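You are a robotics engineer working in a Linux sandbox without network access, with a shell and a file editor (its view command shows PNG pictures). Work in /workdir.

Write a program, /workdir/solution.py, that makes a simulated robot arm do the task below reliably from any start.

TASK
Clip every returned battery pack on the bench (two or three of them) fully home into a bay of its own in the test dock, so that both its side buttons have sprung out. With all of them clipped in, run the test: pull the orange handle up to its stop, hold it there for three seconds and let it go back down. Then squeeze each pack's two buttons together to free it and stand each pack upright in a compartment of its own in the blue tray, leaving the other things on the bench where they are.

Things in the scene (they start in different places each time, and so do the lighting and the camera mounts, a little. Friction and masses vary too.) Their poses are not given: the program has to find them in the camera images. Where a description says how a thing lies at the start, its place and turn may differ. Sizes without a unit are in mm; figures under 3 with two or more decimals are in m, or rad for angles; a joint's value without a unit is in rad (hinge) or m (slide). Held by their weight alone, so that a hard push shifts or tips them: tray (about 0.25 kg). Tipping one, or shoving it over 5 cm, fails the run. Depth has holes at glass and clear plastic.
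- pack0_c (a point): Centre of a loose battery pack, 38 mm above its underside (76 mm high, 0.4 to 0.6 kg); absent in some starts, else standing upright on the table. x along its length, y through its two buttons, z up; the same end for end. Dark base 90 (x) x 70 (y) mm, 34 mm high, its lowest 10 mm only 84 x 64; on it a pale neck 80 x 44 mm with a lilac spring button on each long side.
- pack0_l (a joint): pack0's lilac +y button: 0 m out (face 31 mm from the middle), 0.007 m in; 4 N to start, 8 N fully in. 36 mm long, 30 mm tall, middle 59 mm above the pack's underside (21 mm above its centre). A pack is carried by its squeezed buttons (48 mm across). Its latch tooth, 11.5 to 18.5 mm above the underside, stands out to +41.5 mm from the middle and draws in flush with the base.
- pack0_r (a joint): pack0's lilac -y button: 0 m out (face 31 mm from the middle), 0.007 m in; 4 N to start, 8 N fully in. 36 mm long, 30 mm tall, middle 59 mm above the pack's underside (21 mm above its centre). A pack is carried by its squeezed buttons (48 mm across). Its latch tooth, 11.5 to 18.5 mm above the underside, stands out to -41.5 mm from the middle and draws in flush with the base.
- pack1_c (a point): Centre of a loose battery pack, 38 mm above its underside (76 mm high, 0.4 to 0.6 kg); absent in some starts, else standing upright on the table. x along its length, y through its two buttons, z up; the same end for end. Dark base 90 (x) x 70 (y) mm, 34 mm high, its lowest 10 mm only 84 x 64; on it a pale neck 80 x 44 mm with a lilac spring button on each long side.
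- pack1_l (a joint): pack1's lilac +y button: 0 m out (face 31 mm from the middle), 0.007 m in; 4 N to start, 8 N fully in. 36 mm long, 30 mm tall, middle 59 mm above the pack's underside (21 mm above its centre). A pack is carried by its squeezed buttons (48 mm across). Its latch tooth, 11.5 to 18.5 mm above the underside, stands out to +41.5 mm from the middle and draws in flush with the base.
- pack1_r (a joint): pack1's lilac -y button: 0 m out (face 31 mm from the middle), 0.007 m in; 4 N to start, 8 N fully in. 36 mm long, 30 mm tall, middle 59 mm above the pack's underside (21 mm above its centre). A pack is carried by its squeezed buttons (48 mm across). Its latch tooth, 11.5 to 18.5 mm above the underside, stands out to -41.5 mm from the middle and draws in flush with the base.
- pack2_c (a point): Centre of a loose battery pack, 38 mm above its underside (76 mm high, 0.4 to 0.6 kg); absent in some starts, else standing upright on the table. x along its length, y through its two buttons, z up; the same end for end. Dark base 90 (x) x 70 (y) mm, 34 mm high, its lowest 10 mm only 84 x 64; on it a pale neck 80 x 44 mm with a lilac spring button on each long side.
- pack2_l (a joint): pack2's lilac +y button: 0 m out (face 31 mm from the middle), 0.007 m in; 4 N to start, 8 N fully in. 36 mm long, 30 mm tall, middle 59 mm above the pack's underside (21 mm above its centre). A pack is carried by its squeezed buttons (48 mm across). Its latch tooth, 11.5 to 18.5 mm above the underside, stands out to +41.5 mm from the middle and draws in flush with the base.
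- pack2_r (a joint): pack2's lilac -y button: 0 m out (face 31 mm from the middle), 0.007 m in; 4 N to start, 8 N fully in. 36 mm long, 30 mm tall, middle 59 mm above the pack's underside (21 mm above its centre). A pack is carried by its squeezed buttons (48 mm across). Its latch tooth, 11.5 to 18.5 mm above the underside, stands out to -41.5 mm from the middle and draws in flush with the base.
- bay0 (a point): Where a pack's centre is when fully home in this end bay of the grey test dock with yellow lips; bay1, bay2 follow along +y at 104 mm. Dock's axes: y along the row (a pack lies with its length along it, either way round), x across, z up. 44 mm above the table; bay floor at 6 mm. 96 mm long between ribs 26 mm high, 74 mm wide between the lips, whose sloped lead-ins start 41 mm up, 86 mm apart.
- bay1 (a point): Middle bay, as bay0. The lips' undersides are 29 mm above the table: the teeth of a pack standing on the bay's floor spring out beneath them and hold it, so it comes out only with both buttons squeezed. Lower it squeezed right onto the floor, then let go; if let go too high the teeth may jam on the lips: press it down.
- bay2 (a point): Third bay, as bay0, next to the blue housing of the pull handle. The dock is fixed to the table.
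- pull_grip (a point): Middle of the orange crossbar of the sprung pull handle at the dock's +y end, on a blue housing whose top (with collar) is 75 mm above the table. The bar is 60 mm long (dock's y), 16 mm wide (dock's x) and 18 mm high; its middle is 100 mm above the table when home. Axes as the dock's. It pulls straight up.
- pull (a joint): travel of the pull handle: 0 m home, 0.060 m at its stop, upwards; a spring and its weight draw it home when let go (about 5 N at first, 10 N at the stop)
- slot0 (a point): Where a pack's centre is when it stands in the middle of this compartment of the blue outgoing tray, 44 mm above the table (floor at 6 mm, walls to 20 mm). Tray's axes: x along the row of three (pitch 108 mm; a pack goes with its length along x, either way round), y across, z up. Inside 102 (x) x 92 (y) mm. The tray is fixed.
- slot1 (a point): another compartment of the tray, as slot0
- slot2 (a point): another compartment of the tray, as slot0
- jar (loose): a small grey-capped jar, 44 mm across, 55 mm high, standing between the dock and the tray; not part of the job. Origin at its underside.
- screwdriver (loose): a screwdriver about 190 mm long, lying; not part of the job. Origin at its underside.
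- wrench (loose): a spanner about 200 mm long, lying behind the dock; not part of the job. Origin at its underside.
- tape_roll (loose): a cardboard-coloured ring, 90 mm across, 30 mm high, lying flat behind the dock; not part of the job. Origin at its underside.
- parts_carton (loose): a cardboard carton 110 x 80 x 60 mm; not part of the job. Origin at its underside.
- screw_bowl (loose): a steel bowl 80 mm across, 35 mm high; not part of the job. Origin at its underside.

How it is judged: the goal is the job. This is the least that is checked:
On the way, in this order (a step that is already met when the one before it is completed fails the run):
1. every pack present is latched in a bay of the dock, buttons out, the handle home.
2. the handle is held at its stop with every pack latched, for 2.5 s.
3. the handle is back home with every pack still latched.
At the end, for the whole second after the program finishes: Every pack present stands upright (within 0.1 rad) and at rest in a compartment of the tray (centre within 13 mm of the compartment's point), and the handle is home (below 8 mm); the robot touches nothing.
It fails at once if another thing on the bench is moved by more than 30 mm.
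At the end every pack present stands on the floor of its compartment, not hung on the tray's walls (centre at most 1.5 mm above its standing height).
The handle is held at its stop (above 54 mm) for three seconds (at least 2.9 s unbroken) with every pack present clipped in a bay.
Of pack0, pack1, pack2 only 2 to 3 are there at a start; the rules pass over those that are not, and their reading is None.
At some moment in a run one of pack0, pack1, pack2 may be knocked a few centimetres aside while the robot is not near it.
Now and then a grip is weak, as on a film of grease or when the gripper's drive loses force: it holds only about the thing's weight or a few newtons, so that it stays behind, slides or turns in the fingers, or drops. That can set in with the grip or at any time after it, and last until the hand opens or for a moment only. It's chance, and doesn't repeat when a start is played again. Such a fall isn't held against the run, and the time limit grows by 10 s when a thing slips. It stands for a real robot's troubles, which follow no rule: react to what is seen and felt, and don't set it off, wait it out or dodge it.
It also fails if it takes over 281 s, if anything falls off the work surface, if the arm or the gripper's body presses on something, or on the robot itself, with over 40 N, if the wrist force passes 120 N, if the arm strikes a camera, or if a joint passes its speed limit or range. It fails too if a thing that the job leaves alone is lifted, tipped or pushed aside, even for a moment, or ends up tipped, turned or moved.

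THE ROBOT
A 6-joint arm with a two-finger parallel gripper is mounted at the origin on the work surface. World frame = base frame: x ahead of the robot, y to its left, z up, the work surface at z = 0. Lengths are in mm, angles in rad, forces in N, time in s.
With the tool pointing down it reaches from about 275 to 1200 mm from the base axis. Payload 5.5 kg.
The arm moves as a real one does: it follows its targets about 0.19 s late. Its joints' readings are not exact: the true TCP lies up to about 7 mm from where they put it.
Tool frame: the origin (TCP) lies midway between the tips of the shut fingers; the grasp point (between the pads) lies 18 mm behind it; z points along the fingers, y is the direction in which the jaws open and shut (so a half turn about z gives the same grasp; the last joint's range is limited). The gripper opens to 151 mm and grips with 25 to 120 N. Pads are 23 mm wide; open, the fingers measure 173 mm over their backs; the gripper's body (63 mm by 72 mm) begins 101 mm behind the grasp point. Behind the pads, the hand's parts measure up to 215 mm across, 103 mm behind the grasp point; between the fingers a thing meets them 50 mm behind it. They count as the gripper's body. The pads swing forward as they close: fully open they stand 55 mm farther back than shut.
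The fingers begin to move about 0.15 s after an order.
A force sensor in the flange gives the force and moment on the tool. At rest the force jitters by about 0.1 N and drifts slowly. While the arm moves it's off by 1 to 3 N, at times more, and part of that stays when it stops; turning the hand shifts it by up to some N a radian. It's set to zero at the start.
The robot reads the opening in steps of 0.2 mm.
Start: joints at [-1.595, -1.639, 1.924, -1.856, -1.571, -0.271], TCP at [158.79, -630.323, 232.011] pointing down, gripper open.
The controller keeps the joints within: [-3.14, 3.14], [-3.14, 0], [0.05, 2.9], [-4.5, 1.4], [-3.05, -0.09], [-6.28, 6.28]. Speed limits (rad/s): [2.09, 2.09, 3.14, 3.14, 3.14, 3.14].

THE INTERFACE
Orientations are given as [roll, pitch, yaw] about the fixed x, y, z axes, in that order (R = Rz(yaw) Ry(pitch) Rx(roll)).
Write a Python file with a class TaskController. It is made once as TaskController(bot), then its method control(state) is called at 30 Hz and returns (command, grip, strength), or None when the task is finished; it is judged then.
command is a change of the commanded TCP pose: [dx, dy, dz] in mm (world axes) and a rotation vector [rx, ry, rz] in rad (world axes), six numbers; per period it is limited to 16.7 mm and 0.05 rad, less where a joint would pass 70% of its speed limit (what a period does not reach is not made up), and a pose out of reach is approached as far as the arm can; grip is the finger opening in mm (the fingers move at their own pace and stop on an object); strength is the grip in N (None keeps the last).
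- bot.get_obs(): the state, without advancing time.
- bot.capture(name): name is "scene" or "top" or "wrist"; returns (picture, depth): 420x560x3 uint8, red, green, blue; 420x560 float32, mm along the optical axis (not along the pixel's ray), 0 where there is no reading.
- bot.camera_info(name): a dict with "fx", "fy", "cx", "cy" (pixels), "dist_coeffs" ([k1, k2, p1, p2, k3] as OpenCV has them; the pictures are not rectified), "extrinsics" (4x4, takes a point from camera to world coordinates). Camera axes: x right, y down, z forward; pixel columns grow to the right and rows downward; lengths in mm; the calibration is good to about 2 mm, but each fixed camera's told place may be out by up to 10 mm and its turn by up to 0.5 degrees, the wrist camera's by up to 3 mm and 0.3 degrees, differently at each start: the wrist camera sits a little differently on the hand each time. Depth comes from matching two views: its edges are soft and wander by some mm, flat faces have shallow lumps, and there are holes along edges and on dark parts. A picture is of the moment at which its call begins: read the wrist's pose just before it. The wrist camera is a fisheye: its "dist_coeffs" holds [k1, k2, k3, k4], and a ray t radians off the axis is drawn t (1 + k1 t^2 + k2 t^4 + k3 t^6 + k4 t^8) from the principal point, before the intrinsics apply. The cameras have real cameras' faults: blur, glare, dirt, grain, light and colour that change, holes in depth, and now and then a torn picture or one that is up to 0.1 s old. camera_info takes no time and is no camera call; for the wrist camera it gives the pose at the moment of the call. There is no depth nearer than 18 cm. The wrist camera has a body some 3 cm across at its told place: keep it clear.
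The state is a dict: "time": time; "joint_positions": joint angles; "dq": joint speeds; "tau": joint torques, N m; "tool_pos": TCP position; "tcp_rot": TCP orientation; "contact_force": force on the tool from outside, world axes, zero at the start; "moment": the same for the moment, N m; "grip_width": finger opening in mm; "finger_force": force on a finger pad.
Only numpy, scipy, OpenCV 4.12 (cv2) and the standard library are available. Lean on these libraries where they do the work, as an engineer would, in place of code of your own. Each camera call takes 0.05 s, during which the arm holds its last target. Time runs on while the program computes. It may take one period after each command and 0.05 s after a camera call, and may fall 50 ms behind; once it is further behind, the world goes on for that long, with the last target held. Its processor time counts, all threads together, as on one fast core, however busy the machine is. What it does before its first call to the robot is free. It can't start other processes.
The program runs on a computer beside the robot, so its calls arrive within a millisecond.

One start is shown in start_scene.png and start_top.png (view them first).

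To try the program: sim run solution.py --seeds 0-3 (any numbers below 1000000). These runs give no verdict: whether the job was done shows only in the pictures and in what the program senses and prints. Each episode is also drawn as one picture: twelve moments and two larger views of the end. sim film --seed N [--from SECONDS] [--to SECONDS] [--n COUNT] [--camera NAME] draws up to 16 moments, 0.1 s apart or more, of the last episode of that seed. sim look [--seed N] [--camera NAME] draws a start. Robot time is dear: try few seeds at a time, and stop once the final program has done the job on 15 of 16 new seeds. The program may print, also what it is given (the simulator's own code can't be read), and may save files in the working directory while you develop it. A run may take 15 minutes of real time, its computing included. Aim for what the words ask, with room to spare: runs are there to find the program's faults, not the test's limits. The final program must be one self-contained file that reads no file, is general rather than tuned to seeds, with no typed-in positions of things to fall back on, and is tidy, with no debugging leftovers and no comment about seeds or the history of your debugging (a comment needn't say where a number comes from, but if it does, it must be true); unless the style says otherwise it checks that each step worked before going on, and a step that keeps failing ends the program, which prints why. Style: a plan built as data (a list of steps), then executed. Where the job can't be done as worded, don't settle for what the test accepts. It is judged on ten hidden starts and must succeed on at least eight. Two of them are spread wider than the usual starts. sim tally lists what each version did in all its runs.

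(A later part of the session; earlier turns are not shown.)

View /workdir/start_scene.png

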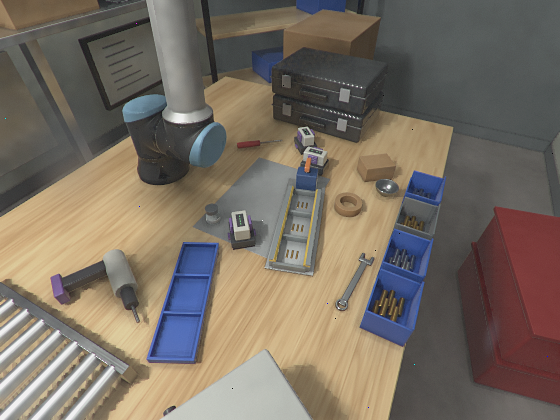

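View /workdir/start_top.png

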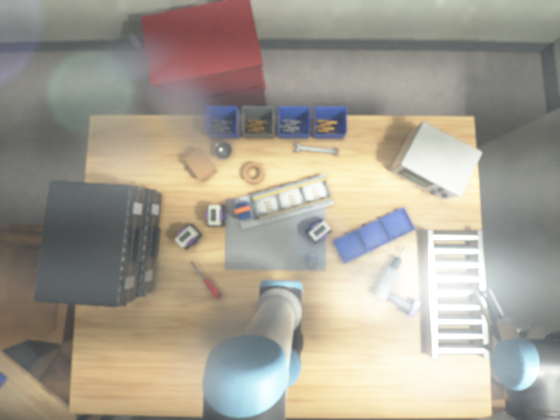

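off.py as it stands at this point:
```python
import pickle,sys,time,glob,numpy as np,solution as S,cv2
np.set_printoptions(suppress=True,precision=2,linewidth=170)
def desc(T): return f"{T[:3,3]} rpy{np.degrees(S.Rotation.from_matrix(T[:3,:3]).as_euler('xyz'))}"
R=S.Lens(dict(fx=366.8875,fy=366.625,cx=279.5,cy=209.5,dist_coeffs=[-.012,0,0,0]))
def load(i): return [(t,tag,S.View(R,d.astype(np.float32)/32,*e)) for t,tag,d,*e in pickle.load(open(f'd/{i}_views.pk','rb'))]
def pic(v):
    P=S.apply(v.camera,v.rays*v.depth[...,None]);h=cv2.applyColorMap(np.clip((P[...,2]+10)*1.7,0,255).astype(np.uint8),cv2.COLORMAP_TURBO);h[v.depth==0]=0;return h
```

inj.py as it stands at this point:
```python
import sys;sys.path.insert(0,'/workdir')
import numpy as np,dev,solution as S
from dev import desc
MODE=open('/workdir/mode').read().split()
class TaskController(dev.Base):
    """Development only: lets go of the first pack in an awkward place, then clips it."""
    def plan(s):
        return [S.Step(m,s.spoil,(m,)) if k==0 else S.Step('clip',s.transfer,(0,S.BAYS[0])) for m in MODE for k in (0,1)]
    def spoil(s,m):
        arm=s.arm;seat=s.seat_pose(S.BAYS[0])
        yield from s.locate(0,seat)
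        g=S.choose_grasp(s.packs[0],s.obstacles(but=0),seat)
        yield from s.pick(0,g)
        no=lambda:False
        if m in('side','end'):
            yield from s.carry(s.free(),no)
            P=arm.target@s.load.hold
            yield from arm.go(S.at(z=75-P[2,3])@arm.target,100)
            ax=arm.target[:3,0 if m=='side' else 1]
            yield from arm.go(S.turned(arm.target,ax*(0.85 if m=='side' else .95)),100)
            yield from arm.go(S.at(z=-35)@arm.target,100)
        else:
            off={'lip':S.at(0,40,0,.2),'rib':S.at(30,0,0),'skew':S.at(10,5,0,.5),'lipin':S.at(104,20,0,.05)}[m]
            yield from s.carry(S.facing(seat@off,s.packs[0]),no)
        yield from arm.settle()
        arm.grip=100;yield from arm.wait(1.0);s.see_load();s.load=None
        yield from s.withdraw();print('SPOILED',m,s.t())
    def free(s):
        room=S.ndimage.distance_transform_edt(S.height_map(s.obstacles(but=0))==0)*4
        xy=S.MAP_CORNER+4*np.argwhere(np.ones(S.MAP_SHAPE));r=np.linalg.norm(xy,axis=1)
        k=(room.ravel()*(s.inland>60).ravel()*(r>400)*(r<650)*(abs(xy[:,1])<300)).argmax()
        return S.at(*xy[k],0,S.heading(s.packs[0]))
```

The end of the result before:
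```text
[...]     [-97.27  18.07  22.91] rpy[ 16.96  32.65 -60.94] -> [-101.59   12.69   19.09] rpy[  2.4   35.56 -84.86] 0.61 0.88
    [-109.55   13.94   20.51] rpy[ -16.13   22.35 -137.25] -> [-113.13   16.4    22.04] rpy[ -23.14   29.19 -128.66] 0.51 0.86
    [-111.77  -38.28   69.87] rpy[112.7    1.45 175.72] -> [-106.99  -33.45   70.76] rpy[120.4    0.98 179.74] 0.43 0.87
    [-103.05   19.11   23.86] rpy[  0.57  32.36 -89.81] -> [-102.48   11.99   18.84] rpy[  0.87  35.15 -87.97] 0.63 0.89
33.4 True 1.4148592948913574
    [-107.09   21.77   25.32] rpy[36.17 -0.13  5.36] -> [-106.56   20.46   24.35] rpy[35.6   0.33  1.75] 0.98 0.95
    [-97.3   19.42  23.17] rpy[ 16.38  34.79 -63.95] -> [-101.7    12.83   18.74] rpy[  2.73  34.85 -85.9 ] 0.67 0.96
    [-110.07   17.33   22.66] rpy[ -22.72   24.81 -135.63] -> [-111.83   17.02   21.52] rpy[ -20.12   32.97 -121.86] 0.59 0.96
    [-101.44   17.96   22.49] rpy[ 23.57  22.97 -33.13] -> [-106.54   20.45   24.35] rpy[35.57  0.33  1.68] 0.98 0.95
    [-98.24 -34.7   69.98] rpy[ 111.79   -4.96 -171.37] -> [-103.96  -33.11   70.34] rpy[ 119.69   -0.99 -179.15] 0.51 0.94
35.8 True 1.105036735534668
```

```bash
cd /workdir; sim run inj.py --seeds 5 | cut -c1-200; echo side end > mode;  sim run inj.py --seeds 6 | cut -c1-200
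```

```text
seed 5: ran (170.15 s, 19.37 s of it while the program computed)
  peaks (forces smoothed over 0.04 s; joint_speed as a share of its limit): {'wrist_N': 20.61, 'joint_speed': 0.47}
  printed:
    id 282252
      0.0-7.8 survey dF [-4. -6. -1.] [1. 0. 2.] ['[610.67  88.25  -0.65] rpy[ 0.    0.   99.58]', '[ 486.41 -372.78   -0.08] rpy[  0.     0.   125.34]', '[379.35 260.2   -0.31] rpy[  0.81   0.18 118.
      7.8-18.8 calibrate dF [-2. -4. -2.] [5. 5. 2.] ['[612.85  85.84  -0.45] rpy[ 0.   0.  99.7]', '[ 484.79 -373.49   -0.08] rpy[  0.     0.   125.34]', '[377.73 259.49  -0.31] rpy[  0.81   0.18 118
      18.8-20.5 locate dF [-1. -2. -1.] [3. 2. 1.] [380.22 260.26  -0.36] rpy[  0.21  -0.06 119.68]
      20.5-24.5 pick dF [-9. -2. -1.] [ 2.  1. 18.] open 76 sq True hold [-0.75  0.08 41.51] rpy[180.   -0.5   0. ] w 42.0
      24.5-29.8 carry dF [-3. -2. -5.] [0. 1. 0.] hold [-0.75  0.08 41.51] rpy[180.   -0.5   0. ] z 52
      31.0-32.1 withdraw dF [-0. -1. -1.] [1. 0. 1.] 
    SPOILED lip 32.1
      32.1-36.1 locate dF [-2. -1. -1.] [2. 2. 0.] [612.25 -26.56  26.43] rpy[ 41.72   0.05 111.01]
         fix dock True [-0.22  0.07 -0.1 ] rpy[0.   0.   0.11]
         36.1 seated 0 dock False [-6.45 19.67 20.98] rpy[41.72  0.05 11.2 ] [31.64 32.21]
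      36.1-42.4 pick dF [-3. -1. -4.] [0. 3. 2.] open 102 sq False hold [-21.99   0.03  29.73] rpy[-157.91    0.    -90.  ] w 78.6
      42.7-46.0 carry dF [-6. -2. -3.] [3. 1. 1.] hold [-23.     0.2   29.31] rpy[-157.78    0.    -90.  ] z 60
      46.0-48.6 lower dF [-5. -0. -1.] [ 1.  2. 19.] gap -0.23
      48.6-49.8 release dF [ -1.  -4. -16.] [6. 0. 3.] 
      42.4-49.8 put_down dF [-10.  -3.  -3.] [ 3.  1. 20.] 
      49.8-51.7 withdraw dF [-1. -0. -2.] [1. 1. 1.] 
      51.7-53.8 locate dF [-1. -3. -1.] [8. 1. 2.] [492.53 -57.64  -0.5 ] rpy[  0.52   0.04 110.9 ]
      53.8-57.9 pick dF [-9. -2. -1.] [ 4.  2. 21.] open 76 sq True hold [-0.88  0.23 41.73] rpy[-180.    -0.4    0. ] w 42.0
      57.9-61.8 carry dF [-4. -1. -5.] [0. 1. 0.] hold [-0.88  0.23 41.73] rpy[-180.    -0.4    0. ] z 52
         fix dock True [-0.48 -0.4   0.06] rpy[ 0.    0.   -0.21]
      62.1-64.6 lower dF [-3. -0. -0.] [ 1.  2. 21.] gap 0.21
      64.6-65.7 release dF [ -0.  -3. -19.] [5. 1. 2.] 
      65.7-66.7 withdraw dF [-1. -1. -2.] [1. 0. 1.] 
      66.7-67.7 locate dF [-1. -1. -1.] [0. 2. 1.] [629.98 -17.44   5.52] rpy[-0.17 -0.03 99.84]
         fix dock True [ 0.3   0.13 -0.08] rpy[ 0.    0.   -0.12]
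         67.7 seated 0 dock True [-0.3   0.32  0.08] rpy[-0.17 -0.03  0.36] [30.45 30.08]
      67.7-68.8 locate dF [-1. -1. -0.] [0. 0. 0.] [629.81 -17.32   5.5 ] rpy[-0.23 -0.16 99.84]
      68.8-72.7 pick dF [-4. -2. -1.] [ 2.  2. 15.] open 76 sq True hold [-0.44 -0.12 41.57] rpy[-180.     -0.41    0.  ] w 42.0
      72.7-75.2 carry dF [-2. -1. -4.] [0. 1. 0.] hold [-0.44 -0.12 41.57] rpy[-180.     -0.41    0.  ] z 52
      76.4-77.2 withdraw dF [-1. -1. -2.] [1. 1. 1.] 
    SPOILED rib 77.2
      77.2-81.0 locate dF [-1. -1. -1.] [1. 2. 1.] [625.51  13.23  27.15] rpy[ -0.34  -0.15 100.51]
      81.0-84.4 pick dF [-1. -1. -5.] [1. 1. 1.] open 76 sq True hold [-0.47  0.62 41.47] rpy[180.    -0.26   0.  ] w 42.0
      84.4-86.7 carry dF [-1. -1. -1.] [0. 1. 1.] hold [-0.47  0.62 41.47] rpy[180.    -0.26   0.  ] z 52
         fix dock True [-0.23 -0.04  0.13] rpy[0.   0.   0.32]
      87.1-89.6 lower dF [-4. -1. -0.] [ 1.  3. 19.] gap -0.01
      89.6-90.8 release dF [ -0.  -3. -18.] [5. 0. 3.] 
      90.8-91.8 withdraw dF [-1. -1. -2.] [0. 1. 1.] 
      91.8-92.8 locate dF [-1. -2. -1.] [0. 2. 0.] [631.22 -17.23   5.53] rpy[ -0.48  -0.2  100.41]
         fix dock True [ 0.29 -0.47 -0.12] rpy[ 0.    0.   -0.52]
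         92.8 seated 0 dock True [-0.35 -0.79  0.08] rpy[-0.48 -0.2   1.13] [30.84 30.2 ]
      92.8-93.9 locate dF [-0. -0. -0.] [1. 0. 1.] [630.65 -17.54   5.52] rpy[-0.18 -0.26 99.71]
      93.9-97.7 pick dF [-5. -1. -1.] [ 1.  3. 16.] open 76 sq True hold [-0.25  0.19 41.64] rpy[180.    -0.52  -0.  ] w 42.0
      97.7-100.6 carry dF [-1. -0. -5.] [1. 1. 0.] hold [-0.25  0.19 41.64] rpy[180.    -0.52  -0.  ] z 52
      101.8-102.9 withdraw dF [-0. -0. -2.] [1. 1. 1.] 
    SPOILED skew 102.9
      102.9-106.7 locate dF [-1. -1. -1.] [1. 1. 0.] [611.81 -13.17  29.74] rpy[ 26.9  -15.3  112.18]
         fix dock True [ 0.44  0.39 -0.05] rpy[0.  0.  0.2]
         106.7 seated 0 dock False [ 6.41 17.66 24.34] rpy[ 26.9 -15.3  12.7] [33.53 31.79]
      106.7-111.5 pick dF [-1. -2. -3.] [5. 0. 4.] open 76 sq True hold [ 0.35  0.42 48.27] rpy[-180.     -0.03    0.  ] w 41.6
      111.5-114.9 carry dF [-5. -0. -4.] [0. 1. 0.] hold [ 0.35  0.42 48.27] rpy[-180.     -0.03    0.  ] z 66
         fix dock True [-0.82 -0.13  0.07] rpy[0.  0.  0.1]
      115.2-118.1 lower dF [-3. -0. -1.] [ 0.  2. 20.] gap -0.07
      118.1-119.2 release dF [ -1.  -3. -18.] [4. 0. 3.] 
      119.2-120.2 withdraw dF [-1. -1. -2.] [1. 1. 1.] 
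      120.2-121.2 locate dF [-1. -1. -1.] [1. 2. 1.] [630.75 -17.16   5.54] rpy[-0.43 -0.13 98.86]
         fix dock True [ 0.55  0.25 -0.09] rpy[ 0.    0.   -0.02]
         121.2 seated 0 dock True [-0.38 -0.34  0.15] rpy[-0.43 -0.13 -0.7 ] [31.04 29.97]
      121.2-122.3 locate dF [-0. -0. -0.] [1. 0. 0.] [630.63 -17.17   5.49] rpy[-0.28 -0.26 98.94]
      122.3-126.2 pick dF [-5. -2. -1.] [ 1.  2. 15.] open 76 sq True hold [-0.64 -0.07 41.5 ] rpy[180.   -0.6  -0. ] w 42.0
      126.2-129.2 carry dF [-2. -1. -4.] [0. 1. 0.] hold [-0.64 -0.07 41.5 ] rpy[180.   -0.6  -0. ] z 52
      130.4-131.4 withdraw dF [-1. -0. -1.] [0. 1. 2.] 
    SPOILED lipin 131.4
      131.4-135.5 locate dF [-1. -2. -1.] [1. 1. 0.] [591.89  82.92  24.13] rpy[36.44  0.09 99.5 ]
      135.5-142.1 pick dF [-1. -1. -6.] [5. 5. 1.] open 102 sq False hold [23.75  0.   30.39] rpy[-157.08    0.     90.  ] w 78.6
      142.6-146.1 carry dF [-7. -2. -1.] [2. 1. 4.] hold [23.75  0.   30.39] rpy[-157.08    0.     90.  ] z 59
      146.1-149.1 lower dF [-4. -0. -0.] [ 1.  2. 16.] gap -0.52
      149.1-150.2 release dF [ -1.  -2. -13.] [5. 0. 2.] 
      142.1-150.2 put_down dF [-10.  -2.  -1.] [ 2.  1. 21.] 
      150.2-152.1 withdraw dF [-0. -1. -2.] [1. 1. 1.] 
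      152.1-154.2 locate dF [-0. -4. -2.] [2. 0. 0.] [473.26  62.27  -0.54] rpy[-0.14 -0.13 98.91]
      154.2-158.3 pick dF [-5. -1. -1.] [ 3.  3. 16.] open 76 sq True hold [-0.5  -0.14 41.54] rpy[-180.     -0.73    0.  ] w 42.0
      158.3-162.4 carry dF [-3. -1. -5.] [1. 1. 0.] hold [-0.5  -0.14 41.54] rpy[-180.     -0.73    0.  ] z 52
         fix dock True [-0.65 -0.36  0.15] rpy[ 0.    0.   -0.15]
      162.7-165.2 lower dF [-4. -1. -0.] [ 1.  3. 21.] gap -0.00
      165.2-166.4 release dF [ -1.  -4. -19.] [5. 1. 3.] 
      166.4-167.4 withdraw dF [-1. -1. -3.] [1. 1. 1.] 
      167.4-168.5 locate dF [-0. -2. -2.] [1. 1. 0.] [630.88 -17.87   5.52] rpy[-0.36  0.11 99.42]
         fix dock True [ 0.46  0.63 -0.11] rpy[0.   0.   0.34]
         168.5 seated 0 dock True [-0.92 -0.29  0.1 ] rpy[-0.36  0.11 -0.33] [31.   30.06]
    The job is done.
seed 5 drawn, picture: /workdir/pics/film_19_5.png
1 run
seed 6: ran (89.28 s, 7.2 s of it while the program computed)
  peaks (forces smoothed over 0.04 s; joint_speed as a share of its limit): {'wrist_N': 17.73, 'joint_speed': 0.49}
  printed:
    id 438094
      0.0-7.8 survey dF [-8. -4. -1.] [0. 1. 2.] ['[665.06 -61.02  -0.57] rpy[ 0.    0.   96.83]', '[ 509.03 -332.51   -0.92] rpy[  0.     0.   126.47]', '[518.57 -15.26  -0.61] rpy[ 0.28 -1.01 13.06]
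      7.8-19.7 calibrate dF [-3. -8. -2.] [8. 4. 2.] ['[667.38 -62.29  -0.44] rpy[ 0.    0.   96.69]', '[ 509.55 -333.4    -0.92] rpy[  0.     0.   126.47]', '[519.08 -16.14  -0.61] rpy[ 0.28 -1.01 13
      19.7-21.8 locate dF [-4. -0. -1.] [1. 7. 2.] [520.   -15.35  -0.38] rpy[-0.34  0.06 11.84]
      21.8-25.8 pick dF [-7. -2. -1.] [ 1.  1. 17.] open 76 sq True hold [-0.16  0.07 41.02] rpy[180.    -0.33   0.  ] w 41.8
      25.8-29.0 carry dF [-3. -2. -5.] [1. 1. 0.] hold [-0.16  0.07 41.02] rpy[180.    -0.33   0.  ] z 20
      33.3-35.3 withdraw dF [-0. -1. -2.] [1. 1. 0.] 
    SPOILED side 35.3
      35.3-37.7 locate dF [-2. -3. -4.] [1. 1. 0.] [390.42  76.32  -0.41] rpy[-0.2  -0.01 21.2 ]
      37.7-41.6 pick dF [-7. -3. -1.] [ 1.  0. 17.] open 76 sq True hold [-0.11  0.05 40.9 ] rpy[180.   -0.5  -0. ] w 41.8
      41.6-48.2 carry dF [-3. -6. -6.] [2. 2. 0.] hold [-0.11  0.05 40.9 ] rpy[180.   -0.5  -0. ] z 53
         fix dock True [-0.4   0.02 -0.08] rpy[ 0.    0.   -0.15]
      48.5-51.0 lower dF [-3. -1. -0.] [ 1.  2. 19.] gap 0.42
      51.0-52.1 release dF [ -0.  -3. -16.] [6. 1. 2.] 
      52.1-53.1 withdraw dF [-2. -1. -2.] [0. 0. 2.] 
      53.1-54.2 locate dF [-2. -2. -0.] [0. 2. 2.] [ 679.27 -165.88    5.9 ] rpy[-0.45  0.04 96.68]
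         fix dock True [ 0.23  0.8  -0.04] rpy[0.   0.   0.15]
         54.2 seated 0 dock True [-0.1  -0.57  0.46] rpy[-0.45  0.04 -0.  ] [30.99 30.22]
      54.2-55.2 locate dF [-0. -1. -0.] [0. 0. 0.] [ 678.94 -166.04    5.88] rpy[-0.37  0.16 96.53]
      55.2-59.0 pick dF [-4. -1. -1.] [ 3.  3. 14.] open 76 sq True hold [-0.48  0.03 41.53] rpy[-180.      0.11    0.  ] w 41.8
      59.0-64.1 carry dF [-2. -2. -7.] [1. 2. 0.] hold [-0.48  0.03 41.53] rpy[-180.      0.11    0.  ] z 52
      68.1-69.8 withdraw dF [-1. -1. -1.] [0. 1. 1.] 
    SPOILED end 69.8
      69.8-71.5 locate dF [-0. -3. -2.] [1. 1. 3.] [400.8   56.48  -0.43] rpy[ 0.14  0.12 94.8 ]
      71.5-75.6 pick dF [-10.  -1.  -1.] [ 3.  2. 20.] open 76 sq True hold [-0.34  0.1  41.4 ] rpy[180.    -0.01   0.  ] w 41.8
      75.6-81.8 carry dF [-2. -2. -6.] [1. 2. 0.] hold [-0.34  0.1  41.4 ] rpy[180.    -0.01   0.  ] z 52
         fix dock True [-0.39 -0.53  0.05] rpy[0.   0.   0.12]
      82.1-84.5 lower dF [-3. -1. -1.] [ 1.  2. 20.] gap 0.31
      84.5-85.7 release dF [ -1.  -3. -16.] [4. 0. 3.] 
      85.7-86.7 withdraw dF [-1. -1. -2.] [1. 1. 1.] 
      86.7-87.7 locate dF [-1. -2. -2.] [0. 2. 1.] [ 679.55 -166.3     5.83] rpy[-0.34 -0.11 96.89]
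         fix dock True [ 0.4  -0.08 -0.02] rpy[ 0.    0.   -0.41]
         87.7 seated 0 dock True [-0.56 -0.71  0.37] rpy[-0.34 -0.11  0.49] [30.79 30.37]
    The job is done.
seed 6 drawn, picture: /workdir/pics/film_20_6.png
1 run
```

```bash
cd /workdir; python3 - <<'E'
s=open('inj.py').read()
s=s.replace("        yield from s.pick(0,g)\n","""        if m in('side','end'):
            e=m=='side';P=S.facing(s.packs[0],seat)
            g=S.Grasp(P@S.at(yaw=e*np.pi/2)@S.pose((0,0,61),(0,.8,0))@S.DOWN@S.at(z=18),102 if e else 76,80 if e else 48,False)
        yield from s.pick(0,g)
""")
a=s.index("            yield from s.carry(s.free(),no)");b=s.index("        else:\n            off")
s=s[:a]+"""            F=s.free();lie=S.turned(F,-np.pi/2*(F@S.inv(s.packs[0])@g.tips)[:3,1]*-1)
            if (lie@S.inv(s.load.hold))[2,2]>0: lie=S.turned(F,-np.pi/2*(F@S.inv(s.packs[0])@g.tips)[:3,1])
            lie=S.at(z=48)@lie
            yield from s.carry(lie,no)
            low=S.apply(arm.target@s.load.hold,S.PACK_POINTS)[:,2].min()
            yield from arm.go(S.at(z=3-low)@arm.target,40)
"""+s[b:]
s=s.replace("S.Step(m,s.spoil,(m,)) if k==0 else S.Step('clip',s.transfer,(0,S.BAYS[0]))","S.Step(m,s.spoil,(m,i)) if k==0 else S.Step('clip',s.transfer,(i,S.BAYS[i]))").replace("for m in MODE","for i,m in enumerate(MODE)")
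s=s.replace("def spoil(s,m):","def spoil(s,m,i):").replace("locate(0","locate(i").replace("packs[0]","packs[i]").replace("but=0","but=i").replace("pick(0","pick(i").replace("def free(s)","def free(s,i)").replace("s.free()","s.free(i)").replace("arm.grip=100","arm.grip=g.opening+10")
open('inj2.py','w').write(s)
E
cat > inj3.py <<'E'
import sys;sys.path.insert(0,'/workdir')
import numpy as np,dev,solution as S
class TaskController(dev.Base):
    """Development only: forces the fingers open for a moment during some carries and the test."""
    def __init__(s,bot):
        super().__init__(bot);s.r=np.random.default_rng();s.prev='';s.at=None;s.n=0;s.tests=0;s.which=set(s.r.choice(4,2,replace=False)+1)
    def control(s,st):
        r=super().control(st);t=st['time']
        if s.tag!=s.prev:
            if s.tag=='carry':
                s.n+=1
                if s.n in s.which or s.n==6: s.at=t+s.r.uniform(1.8,5.5);s.on='carry'
            if s.tag=='run_test':
                s.tests+=1
                if s.tests==1:s.at=t+s.r.uniform(7,14);s.on='run_test'
            s.prev=s.tag
        if r and s.at and s.at<t<s.at+.4:
            if t<s.at+.04:print('   INJECT',round(t,1),s.tag,st['tool_pos'])
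            r=(r[0],72 if s.on=='carry' else 30,r[2])
        return r
E
echo 1 > verbose; sim run inj2.py --seeds 7 | cut -c1-200 & sim run inj3.py --seeds 8-9 | cut -c1-170 > o3.txt; wait; cat o3.txt
```

```text
seed 7: ran (40.02 s, 5.43 s of it while the program computed)
  peaks (forces smoothed over 0.04 s; joint_speed as a share of its limit): {'wrist_N': 1.73, 'joint_speed': 0.7}
  printed:
    id 541856
      7.8-19.3 calibrate dF [-4. -5. -2.] [4. 1. 3.] ['[602.81 101.74  -0.34] rpy[  0.     0.   101.64]', '[ 494.44 -442.28   -0.77] rpy[  0.     0.   130.54]', '[453.61  84.2   -0.17] rpy[ -0.66  -0.
    23.1 s, side: the arm did not get to where it was sent
    25.7 s, side: the arm did not get to where it was sent
    29.6 s, side: the arm did not get to where it was sent
    32.2 s, side: the arm did not get to where it was sent
    36.1 s, side: the arm did not get to where it was sent
    38.7 s, side: the arm did not get to where it was sent
    Stopping: could not side in 6 tries.
seed 7 drawn, picture: /workdir/pics/film_21_7.png
1 run
seed 8: ran (193.12 s, 13.75 s of it while the program computed)
  peaks (forces smoothed over 0.04 s; joint_speed as a share of its limit): {'wrist_N': 38.74, 'joint_speed': 0.42}
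  printed:
    id 542001
      7.8-19.3 calibrate dF [-11.  -3.  -2.] [ 3. 10.  2.] ['[676.55 -32.09  -0.47] rpy[ 0.    0.   93.26]', '[ 434.91 -356.56   -0.19] rpy[  0.    0.  127.6]', '[494.03 
      20.9-24.9 pick dF [-4. -1. -1.] [ 3.  1. 17.] open 76 sq True hold [-0.18 -0.24 41.31] rpy[180.    -0.43   0.  ] w 42.0
      29.9-32.4 lower dF [-3. -1. -1.] [ 1.  3. 18.] gap 0.19
         35.5 seated 0 dock True [-0.86 -0.75  0.3 ] rpy[-0.09  0.29  0.2 ] [30.48 30.42]
      38.1-43.1 pick dF [-6. -2. -1.] [ 1.  2. 16.] open 76 sq True hold [ 0.04  0.22 41.5 ] rpy[-180.     -0.52    0.  ] w 41.8
      51.0-53.5 lower dF [-3. -1. -0.] [ 0.  1. 19.] gap 0.27
         56.6 seated 1 dock True [-0.61 -0.01  0.16] rpy[-0.51 -0.    0.16] [31.3  30.08]
      59.2-63.4 pick dF [-4. -3. -1.] [ 2.  1. 15.] open 76 sq True hold [-0.36 -0.19 41.31] rpy[180.    -0.22   0.  ] w 41.8
       INJECT 68.7 carry [568.37 254.66 166.87]
       INJECT 68.8 carry [570.56 250.8  166.88]
    68.9 s, clip pack 2 into its bay: the pack slipped
    While putting the pack down: the pack slipped
      68.9-69.9 put_down dF [ 0. -2. -1.] [2. 1. 6.] 
       INJECT 73.1 pick [562.9  205.87 118.63]
      71.4-75.5 pick dF [-6. -2. -1.] [ 1.  1. 14.] open 76 sq True hold [-0.49  0.28 41.18] rpy[-180.     -0.45    0.  ] w 42.0
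      81.9-86.3 lower dF [-3. -0. -1.] [ 1.  1. 19.] gap 0.37
         89.5 seated 2 dock True [-0.11  0.38  0.2 ] rpy[-0.12 -0.09 -0.05] [30.72 30.21]
         92.8 seated 0 dock True [-1.06 -0.52  0.31] rpy[-0.01  0.15  0.46] [29.68 31.52]
         92.8 seated 1 dock True [-0.67  0.22  0.46] rpy[-0.06  0.26 -0.04] [30.94 31.69]
         92.8 seated 2 dock True [-1.65  0.43  0.33] rpy[ 0.26  0.01 -0.4 ] [30.17 31.45]
       INJECT 103.5 run_test [664.09 168.23 152.86]
    103.7 s, run the test: the handle slipped from its stop
      104.2-119.2 run_test dF [-11.  -2. -24.] [12.  1. 18.] 
      123.0-127.0 pick dF [-3. -2. -2.] [ 2.  2. 15.] open 76 sq True hold [-0.67  0.29 41.6 ] rpy[-180.     -0.22    0.  ] w 41.8
       INJECT 131.7 carry [ 513.13 -419.82  100.12]
    131.9 s, stand pack 0 in the tray: the pack slipped
    While putting the pack down: the pack slipped
      131.9-132.8 put_down dF [-0. -1. -0.] [0. 0. 6.] 
         137.1 seated 0 tray False [7.56 8.38 6.95] rpy[ 0.06 -9.46  9.79] [31.02 29.95]
      137.1-141.2 pick dF [-2. -2. -0.] [ 0.  1. 11.] open 76 sq True hold [-0.8   0.64 41.84] rpy[180.     0.09  -0.  ] w 41.8
      143.9-146.0 lower dF [-2. -1. -1.] [ 1.  4. 20.] gap 0.34
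         149.2 seated 0 tray True [-1.27  0.09 -0.03] rpy[0.01 0.2  0.25] [30.65 30.1 ]
      151.7-155.7 pick dF [-3. -1. -1.] [ 3.  2. 15.] open 76 sq True hold [-0.34 -0.   41.59] rpy[-180.     -0.29    0.  ] w 42.0
      162.6-165.1 lower dF [-4. -1. -1.] [ 0.  3. 19.] gap 0.26
         168.2 seated 1 tray True [-0.37  0.76  0.08] rpy[ 0.25  0.34 -0.1 ] [30.53 30.03]
      170.9-175.0 pick dF [-4. -1. -1.] [ 2.  2. 14.] open 76 sq True hold [-0.43  0.39 41.4 ] rpy[-180.     -0.24    0.  ] w 41.8
      182.6-185.1 lower dF [-2. -1. -0.] [ 0.  4. 21.] gap -0.05
         188.3 seated 2 tray True [-1.17  0.83 -0.13] rpy[0.27 0.23 0.39] [30.6  29.92]
         191.4 seated 0 tray True [-0.97  0.14  0.19] rpy[ 0.21  0.6  -0.31] [30.05 30.22]
         191.4 seated 1 tray True [0.55 0.69 0.26] rpy[ 0.52 -0.01  0.22] [30.49 31.21]
         191.4 seated 2 tray True [-0.92  1.09  0.22] rpy[ 0.86 -0.01  0.07] [30.37 30.4 ]
    The job is done.
seed 9: ran (200.82 s, 13.12 s of it while the program computed)
  peaks (forces smoothed over 0.04 s; joint_speed as a share of its limit): {'wrist_N': 41.16, 'joint_speed': 0.42}
  printed:
    id 541969
      7.8-19.2 calibrate dF [-6. -8. -2.] [3. 1. 2.] ['[648.81 -27.76  -0.62] rpy[  0.     0.   103.37]', '[ 449.2  -340.59   -0.92] rpy[  0.     0.   132.49]', '[452.42 
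      20.8-25.0 pick dF [-8. -1. -1.] [ 1.  3. 19.] open 76 sq True hold [-0.02  0.06 41.68] rpy[-180.     -0.35    0.  ] w 41.8
      29.9-32.4 lower dF [-3. -1. -0.] [ 1.  3. 19.] gap -0.03
         35.5 seated 0 dock True [-1.6   0.14  0.12] rpy[-0.18  0.34  0.1 ] [30.59 29.9 ]
      38.4-42.6 pick dF [-7. -3. -1.] [ 1.  2. 17.] open 76 sq True hold [-1.02  0.17 41.9 ] rpy[-180.    -0.3    0. ] w 41.8
       INJECT 47.3 carry [442.61  65.63  99.88]
    47.5 s, clip pack 1 into its bay: the pack slipped
    While putting the pack down: the pack slipped
      47.5-48.6 put_down dF [-1. -1. -0.] [0. 0. 4.] 
      50.4-54.6 pick dF [-8. -2. -1.] [ 4.  2. 20.] open 76 sq True hold [-0.26  0.04 41.75] rpy[-180.     -0.43    0.  ] w 41.8
    55.8 s, clip pack 1 into its bay: the pack slipped
       INJECT 58.0 lower [499.66  50.87  51.4 ]
      56.2-58.4 lower dF [-4. -0. -0.] [ 0.  1. 15.] gap -0.07
      55.8-59.6 put_down dF [-4. -1. -1.] [ 0.  1. 14.] 
      61.6-65.7 pick dF [-11.  -2.  -1.] [ 2.  2. 21.] open 76 sq True hold [-0.53  0.3  41.76] rpy[180.    -0.35  -0.  ] w 41.8
      70.1-72.6 lower dF [-4. -1. -0.] [ 1.  2. 22.] gap 0.07
         75.8 seated 1 dock True [-0.22  0.03  0.04] rpy[-0.36 -0.13 -0.08] [30.72 29.98]
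      78.4-82.4 pick dF [-6. -2. -1.] [ 1.  2. 15.] open 76 sq True hold [-1.09 -0.01 41.89] rpy[180.    -0.25   0.  ] w 41.8
       INJECT 84.6 carry [574.09 353.16 100.24]
    84.9 s, clip pack 2 into its bay: the pack slipped
    While putting the pack down: the pack slipped
      84.9-86.0 put_down dF [-1. -2.  0.] [0. 0. 5.] 
      87.8-91.9 pick dF [-4. -1. -1.] [ 2.  2. 15.] open 76 sq True hold [-0.62 -0.03 41.96] rpy[180.   -0.4  -0. ] w 41.8
      98.7-101.2 lower dF [-4. -1. -0.] [ 0.  2. 20.] gap 0.16
         104.4 seated 2 dock True [-0.67  0.05  0.14] rpy[ 0.14 -0.3   0.17] [30.58 30.47]
         110.0 seated 0 dock True [2.12 1.14 0.32] rpy[ 0.08  0.42 -0.46] [30.4  31.37]
         110.0 seated 1 dock True [-0.7   0.08  0.29] rpy[0.29 0.08 0.17] [29.98 32.1 ]
         110.0 seated 2 dock True [-1.57 -0.25  0.18] rpy[ 0.14 -0.03  0.43] [29.97 31.37]
       INJECT 122.2 run_test [601.75 168.81 153.61]
    122.4 s, run the test: the handle slipped from its stop
      122.9-137.7 run_test dF [ -8.  -1. -25.] [15.  3. 14.] 
      141.6-145.7 pick dF [-1. -2. -2.] [ 8.  4. 17.] open 76 sq True hold [-0.05 -0.27 41.79] rpy[180.    -0.06   0.  ] w 41.8
      151.3-153.8 lower dF [-4. -0.  0.] [ 0.  4. 19.] gap 0.16
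         157.0 seated 0 tray True [-0.22  1.09 -0.1 ] rpy[ 0.4   0.11 -0.15] [30.47 30.24]
      159.8-163.8 pick dF [-4. -1. -1.] [ 3.  3. 15.] open 76 sq True hold [-0.63 -0.1  41.87] rpy[180.    -0.39  -0.  ] w 41.8
      170.3-172.8 lower dF [-5. -1. -1.] [ 1.  4. 23.] gap -0.00
         176.0 seated 1 tray True [-0.77  0.76 -0.07] rpy[ 0.14  0.16 -0.07] [30.46 30.19]
      179.2-183.1 pick dF [-4. -1. -1.] [ 3.  2. 15.] open 76 sq True hold [-0.16  0.07 41.85] rpy[180.    -0.26  -0.  ] w 41.8
      190.4-192.9 lower dF [-4. -1. -0.] [ 1.  4. 23.] gap 0.04
         196.1 seated 2 tray True [-0.4   0.47 -0.14] rpy[0.16 0.21 0.55] [30.53 30.27]
         199.1 seated 0 tray True [-0.05  0.72  0.11] rpy[ 0.21  0.34 -0.32] [30.37 30.24]
         199.1 seated 1 tray True [-0.24  1.2   0.07] rpy[0.82 0.   0.38] [29.7  31.61]
         199.1 seated 2 tray True [-0.45  0.48  0.01] rpy[ 0.57 -0.51  0.76] [30.11 30.72]
    The job is done.
seed 8 drawn, picture: /workdir/pics/film_23_8.png
seed 9 drawn, picture: /workdir/pics/film_23_9.png
2 run
```

```bash
cd /workdir; cat > o5.py <<'E'
from off import *
import types
def build(i):
    Vs=load(i);views=[v for t,tag,v in Vs if tag=='survey'][:4]
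    for v in views:v.mount=Vs[-1][2].mount
    c=S.TaskController.__new__(S.TaskController);c.fixtures={};it=iter(views)
    c.arm=types.SimpleNamespace(go=lambda g:iter(()),arrive=lambda:iter(()),view=lambda:next(it))
    list(c.survey());return c
def routes(c):
    h=S.height_map(c.obstacles());im=cv2.applyColorMap(np.clip(h*2+40,0,255).astype(np.uint8),cv2.COLORMAP_TURBO);im[h==0]=0
    im=cv2.resize(im,None,fx=2,fy=2,interpolation=0);out=[]
    for seats in(S.BAYS,S.SLOTS):
      for i in range(len(c.packs)):
        seat=c.seat_pose(seats[i]);g=S.choose_grasp(c.packs[i],c.obstacles(but=i),seat);tool=g.tips@S.at(z=2)
        c.load=S.Load(i,g,c.packs[i],S.inv(tool)@c.packs[i],42);W=[tool]
        def move(w,*a,**k): W.append(w);c.arm.target=w;return True;yield
        c.arm=types.SimpleNamespace(target=tool,width=42,turn_to=lambda G:S.turn_between(tool,G),move=move,settle=lambda:iter(()))
        spot=seat if (seat@S.inv(c.load.hold))[:3,0]@seat[:3,0]>0 else seat@S.at(yaw=np.pi)
        t=time.time();list(c.carry(spot,None));out.append('%d/%.2f'%((W[-1]@c.load.hold)[2,3],time.time()-t));c.packs[i]=spot
        cv2.polylines(im,[np.int32([((w[:2,3]-S.MAP_CORNER)/2)[::-1] for w in W])],False,(255,255,255) if seats is S.BAYS else (255,0,255),1)
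    print(out);return im[::-1,::-1][40:440,60:740]
if __name__=='__main__':
    ims=[routes(build(i)) for i in (397841,654865,654819,654822,655516,542001,541969,541856,438094)]
    cv2.imwrite('a.png',np.vstack([np.hstack(ims[k:k+3]) for k in(0,3,6)]))
E
python3 o5.py
```

View /workdir/a.png

```text
['54/0.09', '120/0.17', '120/0.18', '52/0.17', '52/0.18', '52/0.18']
['52/0.08', '52/0.09', '52/0.14', '52/0.19']
['53/0.10', '52/0.22', '52/0.15', '52/0.19']
['52/0.14', '53/0.22', '53/0.19', '52/0.11', '52/0.17', '52/0.25']
['52/0.16', '52/0.14', '52/0.18', '52/0.11', '52/0.15', '52/0.17']
['52/0.15', '52/0.20', '52/0.13', '52/0.19', '52/0.23', '52/0.29']
['52/0.13', '52/0.22', '52/0.14', '52/0.17', '52/0.23', '52/0.25']
['52/0.11', '52/0.15', '52/0.16', '52/0.27', '52/0.26', '52/0.28']
['52/0.14', '52/0.17', '52/0.22', '52/0.13', '52/0.18', '52/0.20']
```

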